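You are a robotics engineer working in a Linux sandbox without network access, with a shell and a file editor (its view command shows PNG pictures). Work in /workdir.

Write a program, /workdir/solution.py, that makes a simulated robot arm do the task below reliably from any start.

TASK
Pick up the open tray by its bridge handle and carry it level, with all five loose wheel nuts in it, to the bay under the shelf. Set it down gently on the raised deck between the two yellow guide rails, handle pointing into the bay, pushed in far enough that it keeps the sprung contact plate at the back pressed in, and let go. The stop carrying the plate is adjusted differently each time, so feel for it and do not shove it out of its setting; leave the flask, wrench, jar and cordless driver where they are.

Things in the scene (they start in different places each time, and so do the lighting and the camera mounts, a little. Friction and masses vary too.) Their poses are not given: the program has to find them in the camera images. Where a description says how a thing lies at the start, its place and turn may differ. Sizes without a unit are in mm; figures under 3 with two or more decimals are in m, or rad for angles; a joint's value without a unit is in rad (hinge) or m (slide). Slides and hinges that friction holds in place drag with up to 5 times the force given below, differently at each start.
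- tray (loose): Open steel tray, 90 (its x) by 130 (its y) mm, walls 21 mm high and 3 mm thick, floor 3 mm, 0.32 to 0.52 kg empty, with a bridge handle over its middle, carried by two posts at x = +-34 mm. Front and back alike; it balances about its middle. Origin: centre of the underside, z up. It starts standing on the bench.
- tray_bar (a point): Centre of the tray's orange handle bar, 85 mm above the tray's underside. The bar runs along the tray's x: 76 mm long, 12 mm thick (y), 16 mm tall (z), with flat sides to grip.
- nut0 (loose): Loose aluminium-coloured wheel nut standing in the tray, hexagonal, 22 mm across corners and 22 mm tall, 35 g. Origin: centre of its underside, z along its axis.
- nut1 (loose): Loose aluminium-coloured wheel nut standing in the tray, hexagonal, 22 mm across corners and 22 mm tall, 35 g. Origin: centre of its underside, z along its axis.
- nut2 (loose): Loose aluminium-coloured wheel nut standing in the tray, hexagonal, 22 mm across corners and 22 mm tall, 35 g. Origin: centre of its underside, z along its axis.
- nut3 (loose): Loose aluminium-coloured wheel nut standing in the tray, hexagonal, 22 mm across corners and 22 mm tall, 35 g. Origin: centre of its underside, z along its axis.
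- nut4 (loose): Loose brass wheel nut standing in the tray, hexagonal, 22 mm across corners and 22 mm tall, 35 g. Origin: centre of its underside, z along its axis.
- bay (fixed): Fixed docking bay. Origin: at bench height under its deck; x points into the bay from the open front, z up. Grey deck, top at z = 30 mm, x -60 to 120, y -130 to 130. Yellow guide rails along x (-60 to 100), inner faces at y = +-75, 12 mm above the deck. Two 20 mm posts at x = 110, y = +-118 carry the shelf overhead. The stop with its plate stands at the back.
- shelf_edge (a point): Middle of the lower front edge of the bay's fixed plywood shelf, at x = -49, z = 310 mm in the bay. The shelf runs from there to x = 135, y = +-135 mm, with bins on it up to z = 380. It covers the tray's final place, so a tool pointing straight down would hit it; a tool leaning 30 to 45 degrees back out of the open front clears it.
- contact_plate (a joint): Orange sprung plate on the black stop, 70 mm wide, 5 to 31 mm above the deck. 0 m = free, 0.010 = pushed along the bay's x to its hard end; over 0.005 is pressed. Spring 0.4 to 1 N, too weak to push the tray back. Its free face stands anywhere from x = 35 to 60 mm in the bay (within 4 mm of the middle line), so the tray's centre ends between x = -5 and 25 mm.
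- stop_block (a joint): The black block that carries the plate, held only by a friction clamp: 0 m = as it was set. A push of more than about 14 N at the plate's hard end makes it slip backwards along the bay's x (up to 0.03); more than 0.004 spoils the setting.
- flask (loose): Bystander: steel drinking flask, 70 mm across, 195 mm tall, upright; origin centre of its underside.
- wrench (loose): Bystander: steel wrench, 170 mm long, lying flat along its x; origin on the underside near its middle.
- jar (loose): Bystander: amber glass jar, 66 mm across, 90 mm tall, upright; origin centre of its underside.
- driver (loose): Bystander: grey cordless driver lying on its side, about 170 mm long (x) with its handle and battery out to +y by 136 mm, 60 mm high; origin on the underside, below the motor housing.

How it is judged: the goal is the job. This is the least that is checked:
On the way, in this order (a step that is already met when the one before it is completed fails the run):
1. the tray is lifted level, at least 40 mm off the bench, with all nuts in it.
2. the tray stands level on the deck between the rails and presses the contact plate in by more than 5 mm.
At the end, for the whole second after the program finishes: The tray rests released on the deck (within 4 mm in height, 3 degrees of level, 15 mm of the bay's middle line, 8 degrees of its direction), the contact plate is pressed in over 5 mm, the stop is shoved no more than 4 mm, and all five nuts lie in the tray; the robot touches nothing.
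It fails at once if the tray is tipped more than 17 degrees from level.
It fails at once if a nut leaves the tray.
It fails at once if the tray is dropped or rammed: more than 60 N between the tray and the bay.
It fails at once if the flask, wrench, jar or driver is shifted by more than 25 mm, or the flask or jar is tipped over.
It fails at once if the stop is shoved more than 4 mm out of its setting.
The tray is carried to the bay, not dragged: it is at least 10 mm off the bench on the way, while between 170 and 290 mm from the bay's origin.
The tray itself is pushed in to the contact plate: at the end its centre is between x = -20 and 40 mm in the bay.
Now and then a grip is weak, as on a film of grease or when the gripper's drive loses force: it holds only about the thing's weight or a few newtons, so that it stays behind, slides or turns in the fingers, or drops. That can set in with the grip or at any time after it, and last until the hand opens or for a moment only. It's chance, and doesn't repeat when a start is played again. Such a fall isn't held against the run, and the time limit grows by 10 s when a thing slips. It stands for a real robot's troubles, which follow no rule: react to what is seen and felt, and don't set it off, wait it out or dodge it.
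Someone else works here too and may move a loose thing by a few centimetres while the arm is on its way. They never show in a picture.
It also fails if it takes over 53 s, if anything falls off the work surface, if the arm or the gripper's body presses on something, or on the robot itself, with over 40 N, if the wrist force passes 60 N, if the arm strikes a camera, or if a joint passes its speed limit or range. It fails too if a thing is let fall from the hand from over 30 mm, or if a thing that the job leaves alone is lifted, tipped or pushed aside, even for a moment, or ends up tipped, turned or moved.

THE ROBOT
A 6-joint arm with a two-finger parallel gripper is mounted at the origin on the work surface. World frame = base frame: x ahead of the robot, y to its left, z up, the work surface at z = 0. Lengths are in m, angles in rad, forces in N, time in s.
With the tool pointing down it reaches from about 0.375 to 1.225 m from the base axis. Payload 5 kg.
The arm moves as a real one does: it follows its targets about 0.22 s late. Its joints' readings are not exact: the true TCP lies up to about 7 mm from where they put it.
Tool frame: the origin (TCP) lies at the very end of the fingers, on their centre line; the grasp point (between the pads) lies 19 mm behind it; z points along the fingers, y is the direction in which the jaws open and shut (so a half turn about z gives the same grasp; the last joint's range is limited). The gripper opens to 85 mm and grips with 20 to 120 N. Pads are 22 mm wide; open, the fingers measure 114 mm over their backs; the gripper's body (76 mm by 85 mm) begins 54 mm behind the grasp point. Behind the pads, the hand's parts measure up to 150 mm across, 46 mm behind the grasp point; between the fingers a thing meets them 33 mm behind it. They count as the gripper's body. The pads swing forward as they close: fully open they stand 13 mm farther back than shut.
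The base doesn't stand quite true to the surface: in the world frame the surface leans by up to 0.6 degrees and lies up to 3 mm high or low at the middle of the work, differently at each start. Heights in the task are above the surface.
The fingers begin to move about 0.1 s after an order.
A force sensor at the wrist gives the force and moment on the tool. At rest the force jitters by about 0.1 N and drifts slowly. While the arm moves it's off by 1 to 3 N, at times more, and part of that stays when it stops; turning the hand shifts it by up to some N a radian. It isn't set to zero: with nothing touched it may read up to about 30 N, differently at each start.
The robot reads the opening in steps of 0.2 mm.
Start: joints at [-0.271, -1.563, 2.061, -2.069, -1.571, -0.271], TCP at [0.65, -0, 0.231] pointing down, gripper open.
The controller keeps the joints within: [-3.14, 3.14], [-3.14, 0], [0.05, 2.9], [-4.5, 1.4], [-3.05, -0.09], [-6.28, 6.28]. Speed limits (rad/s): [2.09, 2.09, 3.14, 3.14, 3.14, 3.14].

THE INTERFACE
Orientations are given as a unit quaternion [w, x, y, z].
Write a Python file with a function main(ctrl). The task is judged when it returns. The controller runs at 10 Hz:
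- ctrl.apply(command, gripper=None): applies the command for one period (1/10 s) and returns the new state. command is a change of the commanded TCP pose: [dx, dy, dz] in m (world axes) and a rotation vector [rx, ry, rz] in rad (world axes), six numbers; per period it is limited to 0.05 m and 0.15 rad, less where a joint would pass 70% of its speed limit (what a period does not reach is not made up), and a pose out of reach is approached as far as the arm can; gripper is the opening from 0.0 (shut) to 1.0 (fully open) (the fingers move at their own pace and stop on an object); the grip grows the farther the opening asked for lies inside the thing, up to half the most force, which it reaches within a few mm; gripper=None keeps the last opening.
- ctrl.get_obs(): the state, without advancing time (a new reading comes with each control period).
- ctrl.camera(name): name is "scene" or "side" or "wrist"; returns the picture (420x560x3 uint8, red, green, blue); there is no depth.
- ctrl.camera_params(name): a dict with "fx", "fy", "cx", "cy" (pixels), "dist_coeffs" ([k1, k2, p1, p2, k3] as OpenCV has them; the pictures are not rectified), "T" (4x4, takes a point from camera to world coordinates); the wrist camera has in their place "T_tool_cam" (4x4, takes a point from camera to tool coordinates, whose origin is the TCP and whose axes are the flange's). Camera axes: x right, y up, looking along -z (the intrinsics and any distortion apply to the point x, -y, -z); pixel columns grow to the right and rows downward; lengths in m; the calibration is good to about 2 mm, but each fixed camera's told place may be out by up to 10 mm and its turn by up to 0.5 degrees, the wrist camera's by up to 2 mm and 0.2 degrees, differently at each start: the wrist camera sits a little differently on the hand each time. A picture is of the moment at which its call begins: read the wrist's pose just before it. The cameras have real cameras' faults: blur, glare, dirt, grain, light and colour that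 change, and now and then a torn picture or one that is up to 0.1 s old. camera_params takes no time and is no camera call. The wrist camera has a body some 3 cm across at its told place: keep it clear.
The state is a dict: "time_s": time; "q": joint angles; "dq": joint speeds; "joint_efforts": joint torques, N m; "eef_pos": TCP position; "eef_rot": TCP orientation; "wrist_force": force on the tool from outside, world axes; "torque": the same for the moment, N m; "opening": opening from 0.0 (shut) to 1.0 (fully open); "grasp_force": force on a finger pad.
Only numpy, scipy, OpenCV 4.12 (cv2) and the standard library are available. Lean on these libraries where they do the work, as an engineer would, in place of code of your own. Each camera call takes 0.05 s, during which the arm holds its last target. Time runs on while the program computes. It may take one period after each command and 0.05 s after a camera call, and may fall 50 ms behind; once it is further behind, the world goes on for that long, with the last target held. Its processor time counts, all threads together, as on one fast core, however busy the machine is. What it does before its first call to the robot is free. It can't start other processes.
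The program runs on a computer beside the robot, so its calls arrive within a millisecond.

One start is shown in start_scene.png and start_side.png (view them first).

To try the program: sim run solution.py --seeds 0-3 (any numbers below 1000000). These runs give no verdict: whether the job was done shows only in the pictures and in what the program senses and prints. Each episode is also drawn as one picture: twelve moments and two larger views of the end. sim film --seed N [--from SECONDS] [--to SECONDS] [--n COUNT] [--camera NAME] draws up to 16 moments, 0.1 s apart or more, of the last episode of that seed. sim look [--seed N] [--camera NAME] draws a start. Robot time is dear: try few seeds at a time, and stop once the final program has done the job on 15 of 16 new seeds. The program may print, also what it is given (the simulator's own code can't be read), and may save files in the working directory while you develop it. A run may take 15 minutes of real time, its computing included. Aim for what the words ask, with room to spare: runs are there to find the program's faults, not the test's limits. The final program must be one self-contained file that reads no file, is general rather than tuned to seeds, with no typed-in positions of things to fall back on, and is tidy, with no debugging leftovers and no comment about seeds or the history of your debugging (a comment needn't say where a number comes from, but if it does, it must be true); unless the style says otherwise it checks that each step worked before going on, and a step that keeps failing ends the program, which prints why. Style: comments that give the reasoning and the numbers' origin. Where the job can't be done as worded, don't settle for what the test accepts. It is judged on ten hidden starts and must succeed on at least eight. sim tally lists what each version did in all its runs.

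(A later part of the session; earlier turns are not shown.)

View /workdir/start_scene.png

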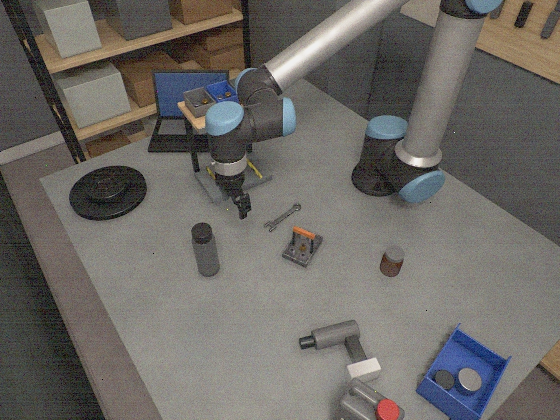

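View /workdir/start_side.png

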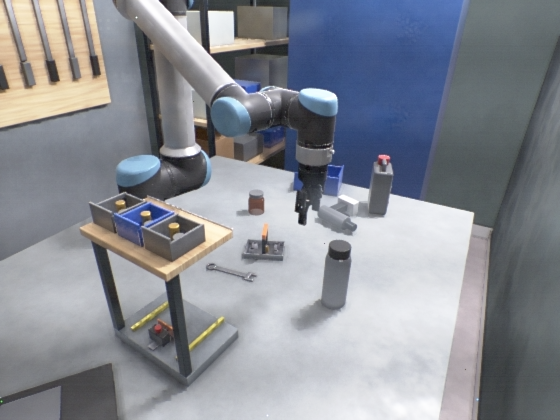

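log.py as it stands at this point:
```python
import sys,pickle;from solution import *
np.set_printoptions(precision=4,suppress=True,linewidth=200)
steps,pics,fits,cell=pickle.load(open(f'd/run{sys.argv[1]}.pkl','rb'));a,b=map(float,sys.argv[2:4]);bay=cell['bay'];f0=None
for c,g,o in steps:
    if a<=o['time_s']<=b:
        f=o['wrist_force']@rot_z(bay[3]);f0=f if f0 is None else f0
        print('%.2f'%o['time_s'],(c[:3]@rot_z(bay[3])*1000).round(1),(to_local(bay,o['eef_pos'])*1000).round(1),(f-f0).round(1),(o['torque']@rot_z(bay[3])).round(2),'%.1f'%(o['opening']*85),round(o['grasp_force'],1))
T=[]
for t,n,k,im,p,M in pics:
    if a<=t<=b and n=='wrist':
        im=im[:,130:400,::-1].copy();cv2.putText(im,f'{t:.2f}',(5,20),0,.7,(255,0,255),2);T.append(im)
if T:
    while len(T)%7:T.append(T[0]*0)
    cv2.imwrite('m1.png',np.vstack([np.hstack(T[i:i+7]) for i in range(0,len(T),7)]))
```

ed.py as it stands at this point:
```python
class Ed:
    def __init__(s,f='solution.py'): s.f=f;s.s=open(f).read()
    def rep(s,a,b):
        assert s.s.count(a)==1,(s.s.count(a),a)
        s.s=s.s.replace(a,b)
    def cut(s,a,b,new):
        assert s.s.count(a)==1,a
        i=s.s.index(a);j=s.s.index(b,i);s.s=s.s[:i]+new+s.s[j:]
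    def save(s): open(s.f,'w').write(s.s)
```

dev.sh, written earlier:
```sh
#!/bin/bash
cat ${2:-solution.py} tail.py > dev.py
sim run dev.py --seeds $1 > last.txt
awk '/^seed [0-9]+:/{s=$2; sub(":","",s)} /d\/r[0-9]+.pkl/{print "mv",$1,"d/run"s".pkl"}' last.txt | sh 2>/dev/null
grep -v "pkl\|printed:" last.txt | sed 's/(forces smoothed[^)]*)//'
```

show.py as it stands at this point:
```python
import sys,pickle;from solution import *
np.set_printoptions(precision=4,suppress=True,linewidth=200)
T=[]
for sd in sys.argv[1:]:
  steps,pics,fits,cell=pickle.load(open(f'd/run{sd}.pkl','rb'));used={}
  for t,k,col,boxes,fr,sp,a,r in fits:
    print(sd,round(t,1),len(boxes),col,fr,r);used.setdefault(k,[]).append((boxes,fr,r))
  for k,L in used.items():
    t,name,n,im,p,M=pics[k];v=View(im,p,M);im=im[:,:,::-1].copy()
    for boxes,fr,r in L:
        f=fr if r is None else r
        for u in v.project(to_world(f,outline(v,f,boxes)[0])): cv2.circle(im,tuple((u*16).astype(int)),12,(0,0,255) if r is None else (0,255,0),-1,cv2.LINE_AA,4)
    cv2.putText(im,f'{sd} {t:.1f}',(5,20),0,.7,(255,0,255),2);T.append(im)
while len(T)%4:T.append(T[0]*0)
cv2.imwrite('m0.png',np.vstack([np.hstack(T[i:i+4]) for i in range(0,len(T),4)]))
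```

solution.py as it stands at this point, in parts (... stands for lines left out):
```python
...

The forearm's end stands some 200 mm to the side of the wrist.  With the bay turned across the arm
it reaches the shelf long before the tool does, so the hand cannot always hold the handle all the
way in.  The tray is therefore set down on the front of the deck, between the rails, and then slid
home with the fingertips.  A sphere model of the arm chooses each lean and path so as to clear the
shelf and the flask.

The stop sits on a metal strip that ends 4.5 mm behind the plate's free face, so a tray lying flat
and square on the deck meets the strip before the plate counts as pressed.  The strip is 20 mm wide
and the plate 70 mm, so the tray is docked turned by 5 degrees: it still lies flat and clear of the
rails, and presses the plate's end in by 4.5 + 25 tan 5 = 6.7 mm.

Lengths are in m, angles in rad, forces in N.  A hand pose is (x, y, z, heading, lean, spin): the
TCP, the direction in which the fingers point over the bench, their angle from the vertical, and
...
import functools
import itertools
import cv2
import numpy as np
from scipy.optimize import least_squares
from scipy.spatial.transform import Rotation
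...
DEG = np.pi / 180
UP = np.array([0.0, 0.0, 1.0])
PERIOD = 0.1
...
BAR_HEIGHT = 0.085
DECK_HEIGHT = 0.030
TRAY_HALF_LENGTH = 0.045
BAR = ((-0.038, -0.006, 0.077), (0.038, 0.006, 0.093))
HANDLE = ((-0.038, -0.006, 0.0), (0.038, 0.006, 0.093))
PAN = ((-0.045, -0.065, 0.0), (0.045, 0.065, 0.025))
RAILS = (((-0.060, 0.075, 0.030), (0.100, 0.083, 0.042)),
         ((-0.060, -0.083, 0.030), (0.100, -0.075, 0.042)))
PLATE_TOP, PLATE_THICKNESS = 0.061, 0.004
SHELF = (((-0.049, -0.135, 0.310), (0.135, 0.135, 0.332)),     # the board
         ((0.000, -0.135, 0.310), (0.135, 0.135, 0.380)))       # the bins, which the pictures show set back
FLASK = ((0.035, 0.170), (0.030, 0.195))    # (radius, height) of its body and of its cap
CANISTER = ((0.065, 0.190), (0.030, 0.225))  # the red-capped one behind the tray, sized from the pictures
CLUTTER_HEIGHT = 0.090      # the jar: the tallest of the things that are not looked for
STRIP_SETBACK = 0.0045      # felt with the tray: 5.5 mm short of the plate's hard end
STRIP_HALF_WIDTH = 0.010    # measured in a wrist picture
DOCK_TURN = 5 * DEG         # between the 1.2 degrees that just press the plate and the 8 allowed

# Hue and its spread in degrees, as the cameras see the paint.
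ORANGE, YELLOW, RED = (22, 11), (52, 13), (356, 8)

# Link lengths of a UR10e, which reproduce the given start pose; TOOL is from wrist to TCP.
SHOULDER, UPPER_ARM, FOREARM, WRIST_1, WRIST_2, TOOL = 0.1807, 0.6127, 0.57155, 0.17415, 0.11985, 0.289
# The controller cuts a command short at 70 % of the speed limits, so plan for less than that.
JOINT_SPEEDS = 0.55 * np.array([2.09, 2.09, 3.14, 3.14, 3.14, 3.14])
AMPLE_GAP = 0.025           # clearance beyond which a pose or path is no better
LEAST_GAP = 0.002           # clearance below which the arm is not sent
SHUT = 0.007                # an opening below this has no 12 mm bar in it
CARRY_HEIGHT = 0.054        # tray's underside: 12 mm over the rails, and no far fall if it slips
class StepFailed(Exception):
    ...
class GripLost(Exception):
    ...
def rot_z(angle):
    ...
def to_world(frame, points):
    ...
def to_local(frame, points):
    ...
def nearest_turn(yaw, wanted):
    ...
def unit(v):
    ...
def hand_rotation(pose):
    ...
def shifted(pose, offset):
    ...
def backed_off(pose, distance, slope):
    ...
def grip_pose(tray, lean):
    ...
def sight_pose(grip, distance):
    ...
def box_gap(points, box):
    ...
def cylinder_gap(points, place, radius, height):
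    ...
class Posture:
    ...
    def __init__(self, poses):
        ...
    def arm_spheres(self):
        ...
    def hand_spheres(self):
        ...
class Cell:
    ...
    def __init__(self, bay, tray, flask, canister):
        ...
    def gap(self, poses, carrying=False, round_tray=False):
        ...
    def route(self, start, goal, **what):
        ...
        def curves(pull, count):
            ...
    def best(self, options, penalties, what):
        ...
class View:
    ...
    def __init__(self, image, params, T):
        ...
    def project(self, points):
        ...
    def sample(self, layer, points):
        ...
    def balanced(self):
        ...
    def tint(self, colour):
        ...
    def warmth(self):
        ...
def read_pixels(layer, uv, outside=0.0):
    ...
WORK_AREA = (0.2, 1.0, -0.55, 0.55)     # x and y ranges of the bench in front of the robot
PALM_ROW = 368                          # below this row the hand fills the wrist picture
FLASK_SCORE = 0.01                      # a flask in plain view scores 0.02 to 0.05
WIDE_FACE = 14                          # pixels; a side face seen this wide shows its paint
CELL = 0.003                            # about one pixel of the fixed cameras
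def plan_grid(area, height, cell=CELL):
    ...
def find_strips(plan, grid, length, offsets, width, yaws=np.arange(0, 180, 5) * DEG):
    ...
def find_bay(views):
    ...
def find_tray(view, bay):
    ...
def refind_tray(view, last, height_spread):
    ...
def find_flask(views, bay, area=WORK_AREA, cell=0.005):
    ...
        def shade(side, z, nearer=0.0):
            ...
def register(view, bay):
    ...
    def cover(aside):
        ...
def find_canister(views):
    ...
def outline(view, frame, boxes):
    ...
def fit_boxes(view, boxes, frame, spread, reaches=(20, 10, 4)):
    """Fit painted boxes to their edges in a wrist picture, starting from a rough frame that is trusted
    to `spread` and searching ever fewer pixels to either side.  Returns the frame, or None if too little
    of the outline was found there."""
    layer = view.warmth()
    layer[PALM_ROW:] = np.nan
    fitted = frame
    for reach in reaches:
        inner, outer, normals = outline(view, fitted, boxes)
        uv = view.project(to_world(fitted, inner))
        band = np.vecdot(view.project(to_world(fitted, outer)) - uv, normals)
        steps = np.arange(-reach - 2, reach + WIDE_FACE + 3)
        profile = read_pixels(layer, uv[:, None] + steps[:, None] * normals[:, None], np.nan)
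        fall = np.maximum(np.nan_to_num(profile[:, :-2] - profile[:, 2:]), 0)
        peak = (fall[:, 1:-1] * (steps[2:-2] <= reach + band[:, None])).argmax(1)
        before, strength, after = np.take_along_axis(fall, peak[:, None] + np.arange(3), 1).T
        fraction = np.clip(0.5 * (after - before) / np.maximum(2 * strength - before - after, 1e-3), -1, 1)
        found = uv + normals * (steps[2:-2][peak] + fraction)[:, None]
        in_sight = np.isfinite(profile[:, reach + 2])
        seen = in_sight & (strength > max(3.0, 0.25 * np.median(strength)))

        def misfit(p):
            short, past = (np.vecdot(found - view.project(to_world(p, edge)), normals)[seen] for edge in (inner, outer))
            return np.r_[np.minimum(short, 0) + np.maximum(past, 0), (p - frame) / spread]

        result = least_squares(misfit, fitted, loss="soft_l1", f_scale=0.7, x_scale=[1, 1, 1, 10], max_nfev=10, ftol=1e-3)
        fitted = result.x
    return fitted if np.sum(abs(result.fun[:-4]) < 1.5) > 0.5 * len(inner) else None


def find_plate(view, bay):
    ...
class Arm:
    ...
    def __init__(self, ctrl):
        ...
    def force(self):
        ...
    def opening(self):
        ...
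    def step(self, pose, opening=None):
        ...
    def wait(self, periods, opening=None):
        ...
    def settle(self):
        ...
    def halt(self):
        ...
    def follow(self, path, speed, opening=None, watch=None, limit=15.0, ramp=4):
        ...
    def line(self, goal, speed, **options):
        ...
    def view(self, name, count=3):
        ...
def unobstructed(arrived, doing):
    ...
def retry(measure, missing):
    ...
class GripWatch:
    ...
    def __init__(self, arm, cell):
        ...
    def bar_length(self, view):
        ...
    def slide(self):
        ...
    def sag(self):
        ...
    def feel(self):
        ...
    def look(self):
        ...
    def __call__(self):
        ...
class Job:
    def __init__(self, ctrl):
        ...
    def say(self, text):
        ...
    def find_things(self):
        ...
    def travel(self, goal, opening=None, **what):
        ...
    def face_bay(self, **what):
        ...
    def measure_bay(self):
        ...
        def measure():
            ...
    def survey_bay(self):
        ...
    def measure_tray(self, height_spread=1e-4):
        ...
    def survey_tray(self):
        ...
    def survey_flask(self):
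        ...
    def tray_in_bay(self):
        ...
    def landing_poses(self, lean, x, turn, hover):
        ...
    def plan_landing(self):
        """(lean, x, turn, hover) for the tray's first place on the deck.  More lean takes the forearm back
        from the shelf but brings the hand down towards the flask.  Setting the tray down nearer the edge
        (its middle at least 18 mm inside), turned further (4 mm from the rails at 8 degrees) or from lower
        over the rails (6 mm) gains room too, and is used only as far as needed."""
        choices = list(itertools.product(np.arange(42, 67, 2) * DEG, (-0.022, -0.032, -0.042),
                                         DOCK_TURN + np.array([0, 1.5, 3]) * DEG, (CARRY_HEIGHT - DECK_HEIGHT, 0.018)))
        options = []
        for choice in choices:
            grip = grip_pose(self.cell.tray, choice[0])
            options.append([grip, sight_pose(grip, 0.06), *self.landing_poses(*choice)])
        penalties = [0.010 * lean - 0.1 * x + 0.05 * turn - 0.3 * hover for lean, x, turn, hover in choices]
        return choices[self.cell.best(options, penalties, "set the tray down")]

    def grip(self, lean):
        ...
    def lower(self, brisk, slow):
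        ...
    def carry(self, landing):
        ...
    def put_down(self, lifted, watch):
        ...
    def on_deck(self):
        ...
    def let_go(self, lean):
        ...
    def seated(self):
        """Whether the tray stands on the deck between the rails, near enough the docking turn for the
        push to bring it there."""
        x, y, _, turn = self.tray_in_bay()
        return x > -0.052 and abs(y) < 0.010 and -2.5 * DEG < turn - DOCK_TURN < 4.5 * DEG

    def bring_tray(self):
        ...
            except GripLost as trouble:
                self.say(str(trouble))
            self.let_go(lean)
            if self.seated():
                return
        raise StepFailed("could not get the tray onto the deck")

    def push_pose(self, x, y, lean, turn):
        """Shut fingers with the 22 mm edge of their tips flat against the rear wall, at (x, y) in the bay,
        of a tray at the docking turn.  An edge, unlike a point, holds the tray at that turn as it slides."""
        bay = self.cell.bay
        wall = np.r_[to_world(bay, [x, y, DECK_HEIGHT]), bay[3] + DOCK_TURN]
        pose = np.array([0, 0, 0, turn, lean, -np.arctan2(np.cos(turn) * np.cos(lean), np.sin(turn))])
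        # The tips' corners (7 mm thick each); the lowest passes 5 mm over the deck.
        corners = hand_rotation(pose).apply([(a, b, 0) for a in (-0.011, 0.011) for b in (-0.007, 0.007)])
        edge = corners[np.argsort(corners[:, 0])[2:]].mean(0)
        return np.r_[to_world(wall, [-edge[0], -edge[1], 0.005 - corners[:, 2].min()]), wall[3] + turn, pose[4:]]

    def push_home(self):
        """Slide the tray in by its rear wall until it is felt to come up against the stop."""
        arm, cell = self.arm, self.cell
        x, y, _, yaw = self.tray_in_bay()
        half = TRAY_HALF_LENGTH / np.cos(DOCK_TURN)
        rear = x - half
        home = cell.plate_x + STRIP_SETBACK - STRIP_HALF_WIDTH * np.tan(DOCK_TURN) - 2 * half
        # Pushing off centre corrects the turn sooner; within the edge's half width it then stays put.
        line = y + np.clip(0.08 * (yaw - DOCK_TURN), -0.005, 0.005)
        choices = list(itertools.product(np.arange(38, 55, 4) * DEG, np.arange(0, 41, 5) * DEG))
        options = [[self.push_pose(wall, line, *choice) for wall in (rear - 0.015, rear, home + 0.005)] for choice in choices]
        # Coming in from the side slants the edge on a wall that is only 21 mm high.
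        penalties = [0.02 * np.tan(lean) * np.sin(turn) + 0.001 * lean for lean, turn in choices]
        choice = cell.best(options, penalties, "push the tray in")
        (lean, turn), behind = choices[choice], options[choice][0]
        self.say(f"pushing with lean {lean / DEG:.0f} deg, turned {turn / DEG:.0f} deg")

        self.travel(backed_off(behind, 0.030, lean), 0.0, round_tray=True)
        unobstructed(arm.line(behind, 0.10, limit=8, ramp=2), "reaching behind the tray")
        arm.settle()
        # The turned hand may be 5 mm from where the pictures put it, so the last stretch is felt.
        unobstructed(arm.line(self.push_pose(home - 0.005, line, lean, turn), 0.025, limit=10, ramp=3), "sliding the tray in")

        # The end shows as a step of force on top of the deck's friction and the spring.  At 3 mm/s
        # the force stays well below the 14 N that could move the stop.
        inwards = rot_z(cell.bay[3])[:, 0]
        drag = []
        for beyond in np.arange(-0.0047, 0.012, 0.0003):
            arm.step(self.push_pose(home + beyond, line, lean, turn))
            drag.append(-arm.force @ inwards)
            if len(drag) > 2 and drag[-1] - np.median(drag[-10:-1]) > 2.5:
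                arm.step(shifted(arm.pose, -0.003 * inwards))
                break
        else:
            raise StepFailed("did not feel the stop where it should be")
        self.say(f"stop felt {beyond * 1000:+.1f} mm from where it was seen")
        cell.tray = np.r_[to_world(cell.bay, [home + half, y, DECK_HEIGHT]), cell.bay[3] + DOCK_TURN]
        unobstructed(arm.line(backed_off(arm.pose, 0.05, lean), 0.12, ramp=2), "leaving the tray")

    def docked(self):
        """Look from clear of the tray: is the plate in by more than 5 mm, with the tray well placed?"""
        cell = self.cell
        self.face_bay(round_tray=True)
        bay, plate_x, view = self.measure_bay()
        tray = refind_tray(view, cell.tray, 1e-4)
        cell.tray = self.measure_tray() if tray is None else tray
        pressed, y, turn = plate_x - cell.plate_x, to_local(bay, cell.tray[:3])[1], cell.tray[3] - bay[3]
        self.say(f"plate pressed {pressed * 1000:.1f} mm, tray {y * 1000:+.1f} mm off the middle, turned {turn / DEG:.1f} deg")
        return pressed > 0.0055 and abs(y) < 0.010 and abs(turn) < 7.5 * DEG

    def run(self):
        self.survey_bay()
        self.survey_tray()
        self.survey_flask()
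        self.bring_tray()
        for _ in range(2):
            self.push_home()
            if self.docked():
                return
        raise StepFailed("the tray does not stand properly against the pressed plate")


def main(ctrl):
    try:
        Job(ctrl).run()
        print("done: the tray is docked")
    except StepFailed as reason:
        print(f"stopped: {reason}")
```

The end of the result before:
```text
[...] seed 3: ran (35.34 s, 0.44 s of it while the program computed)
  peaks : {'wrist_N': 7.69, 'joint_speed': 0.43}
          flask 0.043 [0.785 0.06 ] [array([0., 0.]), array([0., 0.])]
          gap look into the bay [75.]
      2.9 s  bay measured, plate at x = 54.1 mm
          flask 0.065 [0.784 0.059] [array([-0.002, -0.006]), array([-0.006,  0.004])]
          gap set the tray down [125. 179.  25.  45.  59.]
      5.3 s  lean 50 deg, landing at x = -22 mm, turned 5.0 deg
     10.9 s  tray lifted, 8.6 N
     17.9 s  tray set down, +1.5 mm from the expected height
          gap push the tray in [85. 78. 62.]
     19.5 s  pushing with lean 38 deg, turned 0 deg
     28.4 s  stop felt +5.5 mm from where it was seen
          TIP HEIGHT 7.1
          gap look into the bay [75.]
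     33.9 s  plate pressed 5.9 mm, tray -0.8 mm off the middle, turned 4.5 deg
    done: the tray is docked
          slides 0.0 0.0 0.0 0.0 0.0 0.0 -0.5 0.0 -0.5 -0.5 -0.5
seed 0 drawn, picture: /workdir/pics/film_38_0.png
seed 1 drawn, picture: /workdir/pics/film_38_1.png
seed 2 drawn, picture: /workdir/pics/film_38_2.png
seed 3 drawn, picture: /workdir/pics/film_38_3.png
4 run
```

```bash
cd /workdir; python3 log.py 2 21.5 28.3 | awk 'NR%3==0' | cut -c1-100; python3 - <<'E'
import pickle;from solution import *
for sd in range(4):
    s,p,f,c=pickle.load(open(f'd/run{sd}.pkl','rb'));b=c['bay']
    print(sd,[(round(x[0],1),(to_local(b,x[-1][:3])*1000).round(1),round((x[-1][3]-b[3])/DEG,2)) for x in f if x[0]>15 and x[-1] is not None])
E
sim film --seed 2 --from 23 --to 28 --n 4 --camera wrist
```

View /workdir/pics/part_5_2.png

```text
21.78 [0. 0. 0.] [-105.1   -0.4   44.5] [-0.1  0.4 -0. ] [-0.39  1.71  0.03] 0.0 0.0
22.08 [0. 0. 0.] [-103.1    0.1   43.1] [-0.7  0.6  0.2] [-0.39  1.72  0.02] 0.0 0.0
22.38 [2.4 0.  0. ] [-101.8    0.2   43. ] [-0.7  1.   0.6] [-0.39  1.72  0.03] 0.0 0.0
22.68 [ 2.4 -0.   0. ] [-96.1   0.2  43. ] [-0.8  0.3  0.3] [-0.37  1.7   0.02] 0.0 0.0
22.98 [ 2.4 -0.   0. ] [-89.1   0.2  43. ] [-0.7  0.2  0. ] [-0.39  1.7   0.01] 0.0 0.0
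23.28 [2.4 0.  0. ] [-82.    0.2  43. ] [-1.3  0.1  0.4] [-0.39  1.85  0.05] -0.0 0.4
23.58 [ 2.4 -0.   0. ] [-74.8   0.2  43. ] [-1.2  0.8  0. ] [-0.41  1.92  0.06] -0.0 0.4
23.88 [ 2.4 -0.   0. ] [-67.7   0.2  42.9] [-1.5  0.6 -0.4] [-0.43  1.98  0.08] -0.0 0.4
24.18 [2.4 0.  0. ] [-60.5   0.2  42.9] [-1.7  0.7 -0.3] [-0.42  1.99  0.06] -0.0 0.4
24.48 [0.3 0.  0. ] [-54.5   0.2  42.9] [-1.2  0.3 -0.1] [-0.41  1.97  0.06] -0.0 0.3
24.78 [ 0.3 -0.   0. ] [-52.5   0.2  42.9] [-1.4  0.5 -0.4] [-0.42  1.99  0.07] -0.0 0.4
25.08 [0.3 0.  0. ] [-51.5   0.2  42.9] [-1.3  0.6 -0.7] [-0.42  1.97  0.06] -0.0 0.4
25.38 [0.3 0.  0. ] [-50.6   0.2  42.9] [-1.3  0.4 -0.6] [-0.43  2.    0.07] -0.0 0.4
25.68 [ 0.3 -0.   0. ] [-49.7   0.2  42.9] [-1.7  0.5 -0.7] [-0.41  2.06  0.12] -0.0 0.5
25.98 [0.3 0.  0. ] [-48.8   0.2  42.9] [-1.7  0.5 -0.8] [-0.4   2.1   0.11] -0.0 0.6
26.28 [ 0.3 -0.   0. ] [-48.    0.2  42.9] [-1.9  0.4 -0.9] [-0.42  2.1   0.13] -0.0 0.6
26.58 [0.3 0.  0. ] [-47.    0.2  42.9] [-1.5  0.5 -0.9] [-0.41  2.13  0.13] -0.0 0.6
26.88 [ 0.3 -0.   0. ] [-46.1   0.2  42.9] [-1.5  0.6 -0.8] [-0.41  2.15  0.13] -0.0 0.6
27.18 [ 0.3 -0.   0. ] [-45.2   0.2  42.9] [-1.9  0.5 -0.8] [-0.42  2.16  0.13] -0.0 0.6
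27.48 [0.3 0.  0. ] [-44.3   0.2  42.9] [-1.8  0.5 -0.8] [-0.41  2.17  0.14] -0.0 0.7
27.78 [ 0.3 -0.   0. ] [-43.4   0.2  42.9] [-1.9  0.6 -0.8] [-0.42  2.17  0.14] -0.0 0.7
28.08 [-3.  0.  0.] [-42.8   0.3  42.9] [-7.2  0.6 -0.6] [-0.38  2.96  0.44] -0.0 3.3
0 [(18.5, array([-38.2,  -0.8,  30. ]), np.float64(8.24)), (33.8, array([-0.2, -0.1, -0.2]), np.float64(0.09)), (33.8, array([ 8.2, -3.2, 30. ]), np.float64(3.81))]
1 [(18.9, array([-22.6,   1.2,  30. ]), np.float64(4.85)), (33.4, array([ 0.3, -0.1,  0.1]), np.float64(-0.01)), (33.4, array([16. ,  0.9, 30. ]), np.float64(4.26))]
2 [(19.1, array([-38.5,  -0.6,  29.9]), np.float64(4.87)), (33.3, array([ 0.4,  0.3, -0.2]), np.float64(0.07)), (33.3, array([ 2.3, -1.4, 30. ]), np.float64(3.17)), (45.8, array([ 0.4,  0.3, -0.1]), np.float64(0.07)), (45.8, array([ 2.6, -1.4, 30. ]), np.float64(2.89))]
3 [(19.7, array([-22.5,  -0.7,  30. ]), np.float64(5.5)), (34.0, array([ 0.3, -0.1,  0.2]), np.float64(-0.03)), (34.0, array([12.6, -0.9, 30. ]), np.float64(4.42))]
picture: /workdir/pics/part_5_2.png
```

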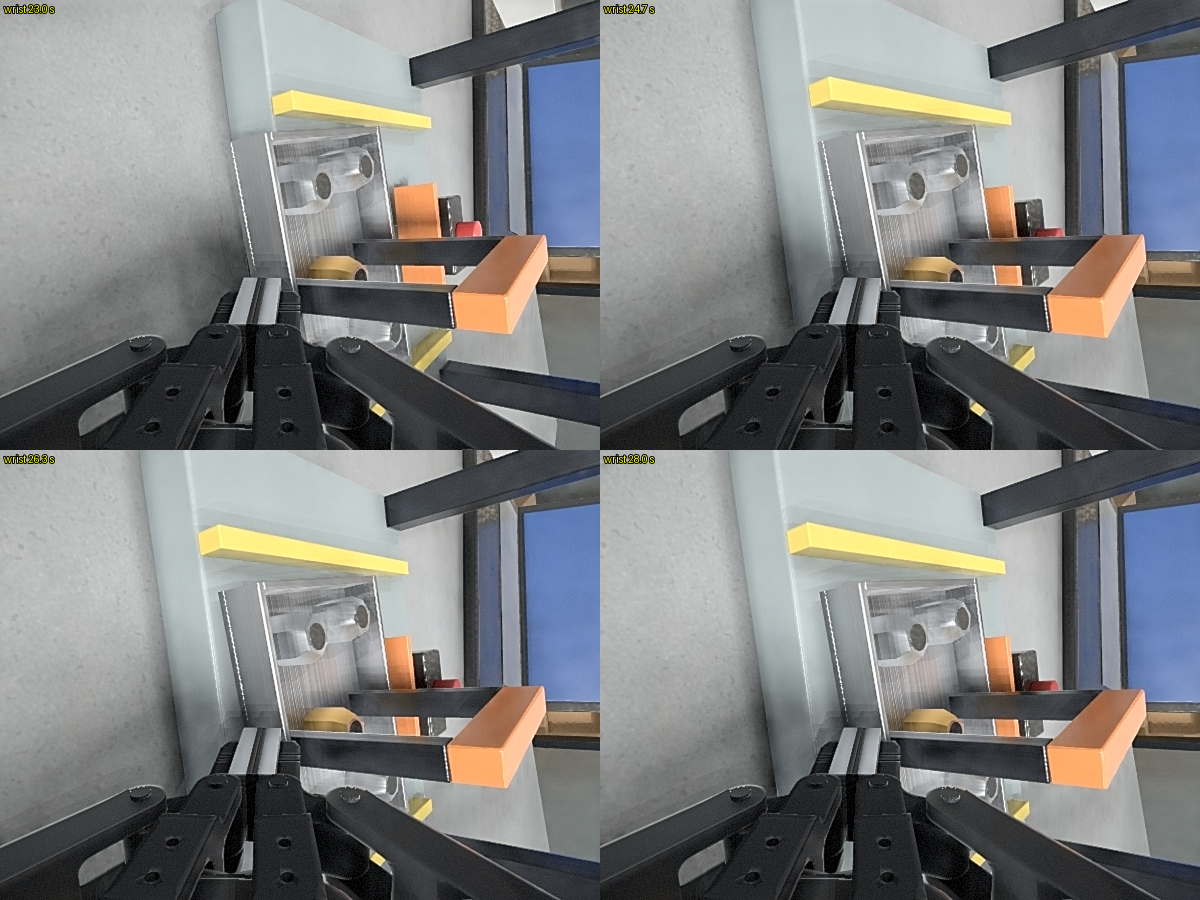

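```bash
cd /workdir; python3 - <<'E'
from ed import Ed
import shutil
e=Ed()
e.cut('The stop sits on a metal','Lengths are in m','''The stop sits on a metal strip that ends about 4 mm behind the plate's free face, so a tray lying
flat and square on the deck meets the strip before the plate counts as pressed.  The strip is 20 mm
wide and the plate 70 mm, so the tray is docked turned by 5.5 degrees: it still lies flat and clear
of the rails, and presses the plate's end in by 4 + 25 tan 5.5 = 6.4 mm.

''')
e.cut('STRIP_SETBACK =','\n# Hue and its','''STRIP_SETBACK = 0.004       # from the plate's travel, seen with the tray against the strip
STRIP_HALF_WIDTH = 0.010    # measured in a wrist picture
DOCK_TURN = 5.5 * DEG       # between the 2.3 degrees that just press the plate and the 8 allowed
''')
e.rep('np.array([0, 1.5, 3]) * DEG','np.array([0, 1.25, 2.5]) * DEG')
e.rep('''    return fitted if np.sum(abs(result.fun[:-4]) < 1.5) > 0.5 * len(inner) else None''','''    agreeing = np.sum(abs(result.fun[:-4]) < 1.5)
    return fitted if agreeing > max(0.55 * in_sight.sum(), 0.3 * len(inner)) else None''')
e.cut('    def push_pose','    def docked','''    def push_pose(self, x, y, lean, turn):
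        """Shut fingers with the 22 mm edge of their tips flat against the rear wall, at (x, y) in the bay,
        of a tray at the docking turn.  An edge, unlike a point, keeps the tray from swinging far."""
        bay = self.cell.bay
        wall = np.r_[to_world(bay, [x, y, DECK_HEIGHT]), bay[3] + DOCK_TURN]
        pose = np.array([0, 0, 0, turn, lean, -np.arctan2(np.cos(turn) * np.cos(lean), np.sin(turn))])
        # The tips' corners (7 mm thick each); the lowest passes 5 mm over the deck.
        corners = hand_rotation(pose).apply([(a, b, 0) for a in (-0.011, 0.011) for b in (-0.007, 0.007)])
        edge = corners[np.argsort(corners[:, 0])[2:]].mean(0)
        return np.r_[to_world(wall, [-edge[0], -edge[1], 0.005 - corners[:, 2].min()]), wall[3] + turn, pose[4:]]

    def push_home(self):
        """Slide the tray in by its rear wall until it is felt to come up against the stop."""
        arm, cell = self.arm, self.cell
        x, y, _, _ = self.tray_in_bay()
        half = TRAY_HALF_LENGTH / np.cos(DOCK_TURN)
        rear = x - half
        home = cell.plate_x + STRIP_SETBACK - STRIP_HALF_WIDTH * np.tan(DOCK_TURN) - 2 * half
        # With less lean than this, too little of the handle is in the wrist picture.
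        choices = list(itertools.product(np.array([46, 50, 54]) * DEG, np.arange(0, 41, 5) * DEG))
        options = [[self.push_pose(wall, y, *choice) for wall in (rear - 0.012, rear, home + 0.005)] for choice in choices]
        # Coming in from the side slants the edge on a wall that is only 21 mm high.
        penalties = [0.02 * np.tan(lean) * np.sin(turn) + 0.001 * lean for lean, turn in choices]
        choice = cell.best(options, penalties, "push the tray in")
        (lean, turn), behind = choices[choice], options[choice][0]
        self.say(f"pushing with lean {lean / DEG:.0f} deg, turned {turn / DEG:.0f} deg")

        self.travel(backed_off(behind, 0.030, lean), 0.0, round_tray=True)
        unobstructed(arm.line(behind, 0.10, limit=8, ramp=2), "reaching behind the tray")
        arm.wait(2)
        unobstructed(arm.line(self.push_pose(home - 0.002, y, lean, turn), 0.025, limit=10, ramp=3), "sliding the tray in")

        # The last stretch is felt, as the stop may come 7 mm later than the pictures put it.  It shows as a
        # step of force on top of the deck's friction and the spring; at 3 mm/s the force stays well
        # below the 14 N that could move it.
        inwards = rot_z(cell.bay[3])[:, 0]
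        drag = []
        for beyond in np.arange(-0.0017, 0.012, 0.0003):
            arm.step(self.push_pose(home + beyond, y, lean, turn))
            drag.append(-arm.force @ inwards)
            if len(drag) > 2 and drag[-1] - np.median(drag[-10:-1]) > 2.5:
                break
        else:
            raise StepFailed("did not feel the stop where it should be")
        self.say(f"stop felt {beyond * 1000:+.1f} mm from where it was seen")
        arm.step(shifted(arm.pose, -0.003 * inwards))
        cell.tray = np.r_[to_world(cell.bay, [home + half, y, DECK_HEIGHT]), cell.bay[3] + DOCK_TURN]
        self.trim_turn()
        unobstructed(arm.line(backed_off(arm.pose, 0.05, lean), 0.12, ramp=2), "leaving the tray")

    def turn_wanting(self, count, reaches):
        """How far the tray is short of the docking turn, seen from the pushing hand, or None."""
        tray = fit_boxes(self.arm.view("wrist", count), [BAR], self.cell.tray, (0.01, 0.01, 0.003, 0.1), reaches)
        if tray is None:
            return None
        self.cell.tray = tray
        return DOCK_TURN - self.tray_in_bay()[3]

    def trim_turn(self):
        """Sliding changes the tray's turn by a degree or two.  Pressing the rear wall 32 mm to one side of
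        the strip's corner swings the tray about that corner, 0.3 degrees a step, while the camera watches."""
        arm, cell = self.arm, self.cell
        arm.wait(2)
        wanting = retry(lambda: self.turn_wanting(3, (28, 10, 4)), "the handle from the pushing hand")
        self.say(f"tray turned {(DOCK_TURN - wanting) / DEG:.1f} deg")
        if abs(wanting) < 0.6 * DEG:
            return
        sense = np.sign(wanting)
        along_wall = rot_z(cell.tray[3])[:, 1] * (-STRIP_HALF_WIDTH - 0.032 * sense)
        unobstructed(arm.line(shifted(arm.pose, along_wall), 0.08, limit=8, ramp=2), "moving along the tray")
        arm.settle()
        inwards = rot_z(cell.bay[3])[:, 0]
        free = arm.force
        for _ in range(50):
            push = (free - arm.force) @ inwards
            if push > 11:
                break
            if push > 1.0:
                wanting = self.turn_wanting(1, (8, 4))
                if wanting is None:
                    continue
                if sense * wanting < 0.3 * DEG:     # the arm runs on by about a step
                    break
            arm.step(shifted(arm.pose, (0.00015 if push > 1.0 else 0.0003) * inwards))
        arm.step(shifted(arm.pose, -0.003 * inwards))

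''')
e.rep('-2.5 * DEG < turn - DOCK_TURN < 4.5 * DEG','abs(turn - DOCK_TURN) < 4.5 * DEG')
e.rep('''        tray = refind_tray(view, cell.tray, 1e-4)
''','''        cell.tray[2] = bay[2] + DECK_HEIGHT
        tray = refind_tray(view, cell.tray, 1e-4)
''')
e.save()
e=Ed('show.py');e.rep("for k,L in used.items():","for k,L in used.items():\n    if pics[k][0]<float(__import__('os').environ.get('T0',0)) or (pics[k][2]==1 and k%4):continue");e.rep("    print(sd,round(t,1),len(boxes),col,fr,r);","    ");e.save()
E
./dev.sh 2-5 | grep -v "flask\|gap look"; T0=20 python3 show.py 2 3 4 5
```

View /workdir/m0.png

```text
seed 2: ran (47.45 s, 0.5 s of it while the program computed)
  peaks : {'wrist_N': 8.15, 'joint_speed': 0.51}
      3.2 s  bay measured, plate at x = 43.2 mm
          gap set the tray down [74. 91. 28. 29. 56.]
      5.1 s  lean 64 deg, landing at x = -42 mm, turned 5.5 deg
     11.9 s  tray lifted, 6.2 N
     16.9 s  tray set down, +5.0 mm from the expected height
          gap push the tray in [46. 53. 29.]
     18.5 s  pushing with lean 54 deg, turned 10 deg
     26.4 s  stop felt +6.4 mm from where it was seen
     26.7 s  tray turned 4.4 deg
     33.0 s  plate pressed 4.5 mm, tray -0.6 mm off the middle, turned 3.9 deg
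          gap push the tray in [37. 31. 29.]
     33.0 s  pushing with lean 54 deg, turned 10 deg
     39.2 s  stop felt +6.4 mm from where it was seen
     39.5 s  tray turned 4.2 deg
     45.9 s  plate pressed 4.0 mm, tray +0.9 mm off the middle, turned 4.1 deg
    stopped: the tray does not stand properly against the pressed plate
          slides 3.0 3.0 3.0 3.0 3.0 3.0 3.0 2.5
seed 3: ran (35.11 s, 0.46 s of it while the program computed)
  peaks : {'wrist_N': 14.13, 'joint_speed': 0.44}
      2.9 s  bay measured, plate at x = 54.2 mm
          gap set the tray down [118. 169.  29.  49.  66.]
      5.3 s  lean 52 deg, landing at x = -22 mm, turned 5.5 deg
     11.0 s  tray lifted, 8.8 N
     18.0 s  tray set down, +1.6 mm from the expected height
          gap push the tray in [53. 51. 43.]
     19.6 s  pushing with lean 46 deg, turned 0 deg
     27.2 s  stop felt +5.5 mm from where it was seen
     27.5 s  tray turned 4.5 deg
     33.6 s  plate pressed 6.5 mm, tray -0.7 mm off the middle, turned 5.1 deg
    done: the tray is docked
          slides 0.5 0.5 0.5 0.0 0.5 0.5 0.0 0.5 0.0 0.0 0.0
seed 4: ran (35.69 s, 0.44 s of it while the program computed)
  peaks : {'wrist_N': 13.24, 'joint_speed': 0.43}
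      3.2 s  bay measured, plate at x = 57.7 mm
          gap set the tray down [67. 66. 26. 33. 69.]
      5.5 s  lean 62 deg, landing at x = -22 mm, turned 5.5 deg
     12.3 s  tray lifted, 7.9 N
     19.2 s  tray set down, +0.6 mm from the expected height
          gap push the tray in [35. 40. 33.]
     20.8 s  pushing with lean 54 deg, turned 0 deg
     27.8 s  stop felt +3.4 mm from where it was seen
     28.1 s  tray turned 3.8 deg
     34.2 s  plate pressed 6.3 mm, tray -0.0 mm off the middle, turned 5.0 deg
    done: the tray is docked
          slides 0.0 0.0 0.0 0.0 0.0 0.0 -0.5 0.0 -0.5 0.0
seed 5: ran (29.34 s, 0.39 s of it while the program computed)
  peaks : {'wrist_N': 6.09, 'joint_speed': 0.42}
      3.0 s  bay measured, plate at x = 37.4 mm
          gap set the tray down [ 98. 147.  31.  43.  72.]
      4.9 s  lean 58 deg, landing at x = -22 mm, turned 5.5 deg
     10.7 s  tray lifted, 6.1 N
     17.1 s  tray set down, +1.1 mm from the expected height
          gap push the tray in [58. 58. 46.]
     18.7 s  pushing with lean 46 deg, turned 0 deg
     24.7 s  stop felt +3.4 mm from where it was seen
     25.0 s  tray turned 5.4 deg
     27.9 s  plate pressed 6.4 mm, tray -1.5 mm off the middle, turned 4.7 deg
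    done: the tray is docked
          slides 0.0 0.0 -0.5 0.5 0.0 0.0 0.0 -0.5 -0.5
seed 2 drawn, picture: /workdir/pics/film_42_2.png
seed 3 drawn, picture: /workdir/pics/film_42_3.png
seed 4 drawn, picture: /workdir/pics/film_42_4.png
seed 5 drawn, picture: /workdir/pics/film_42_5.png
4 run
```

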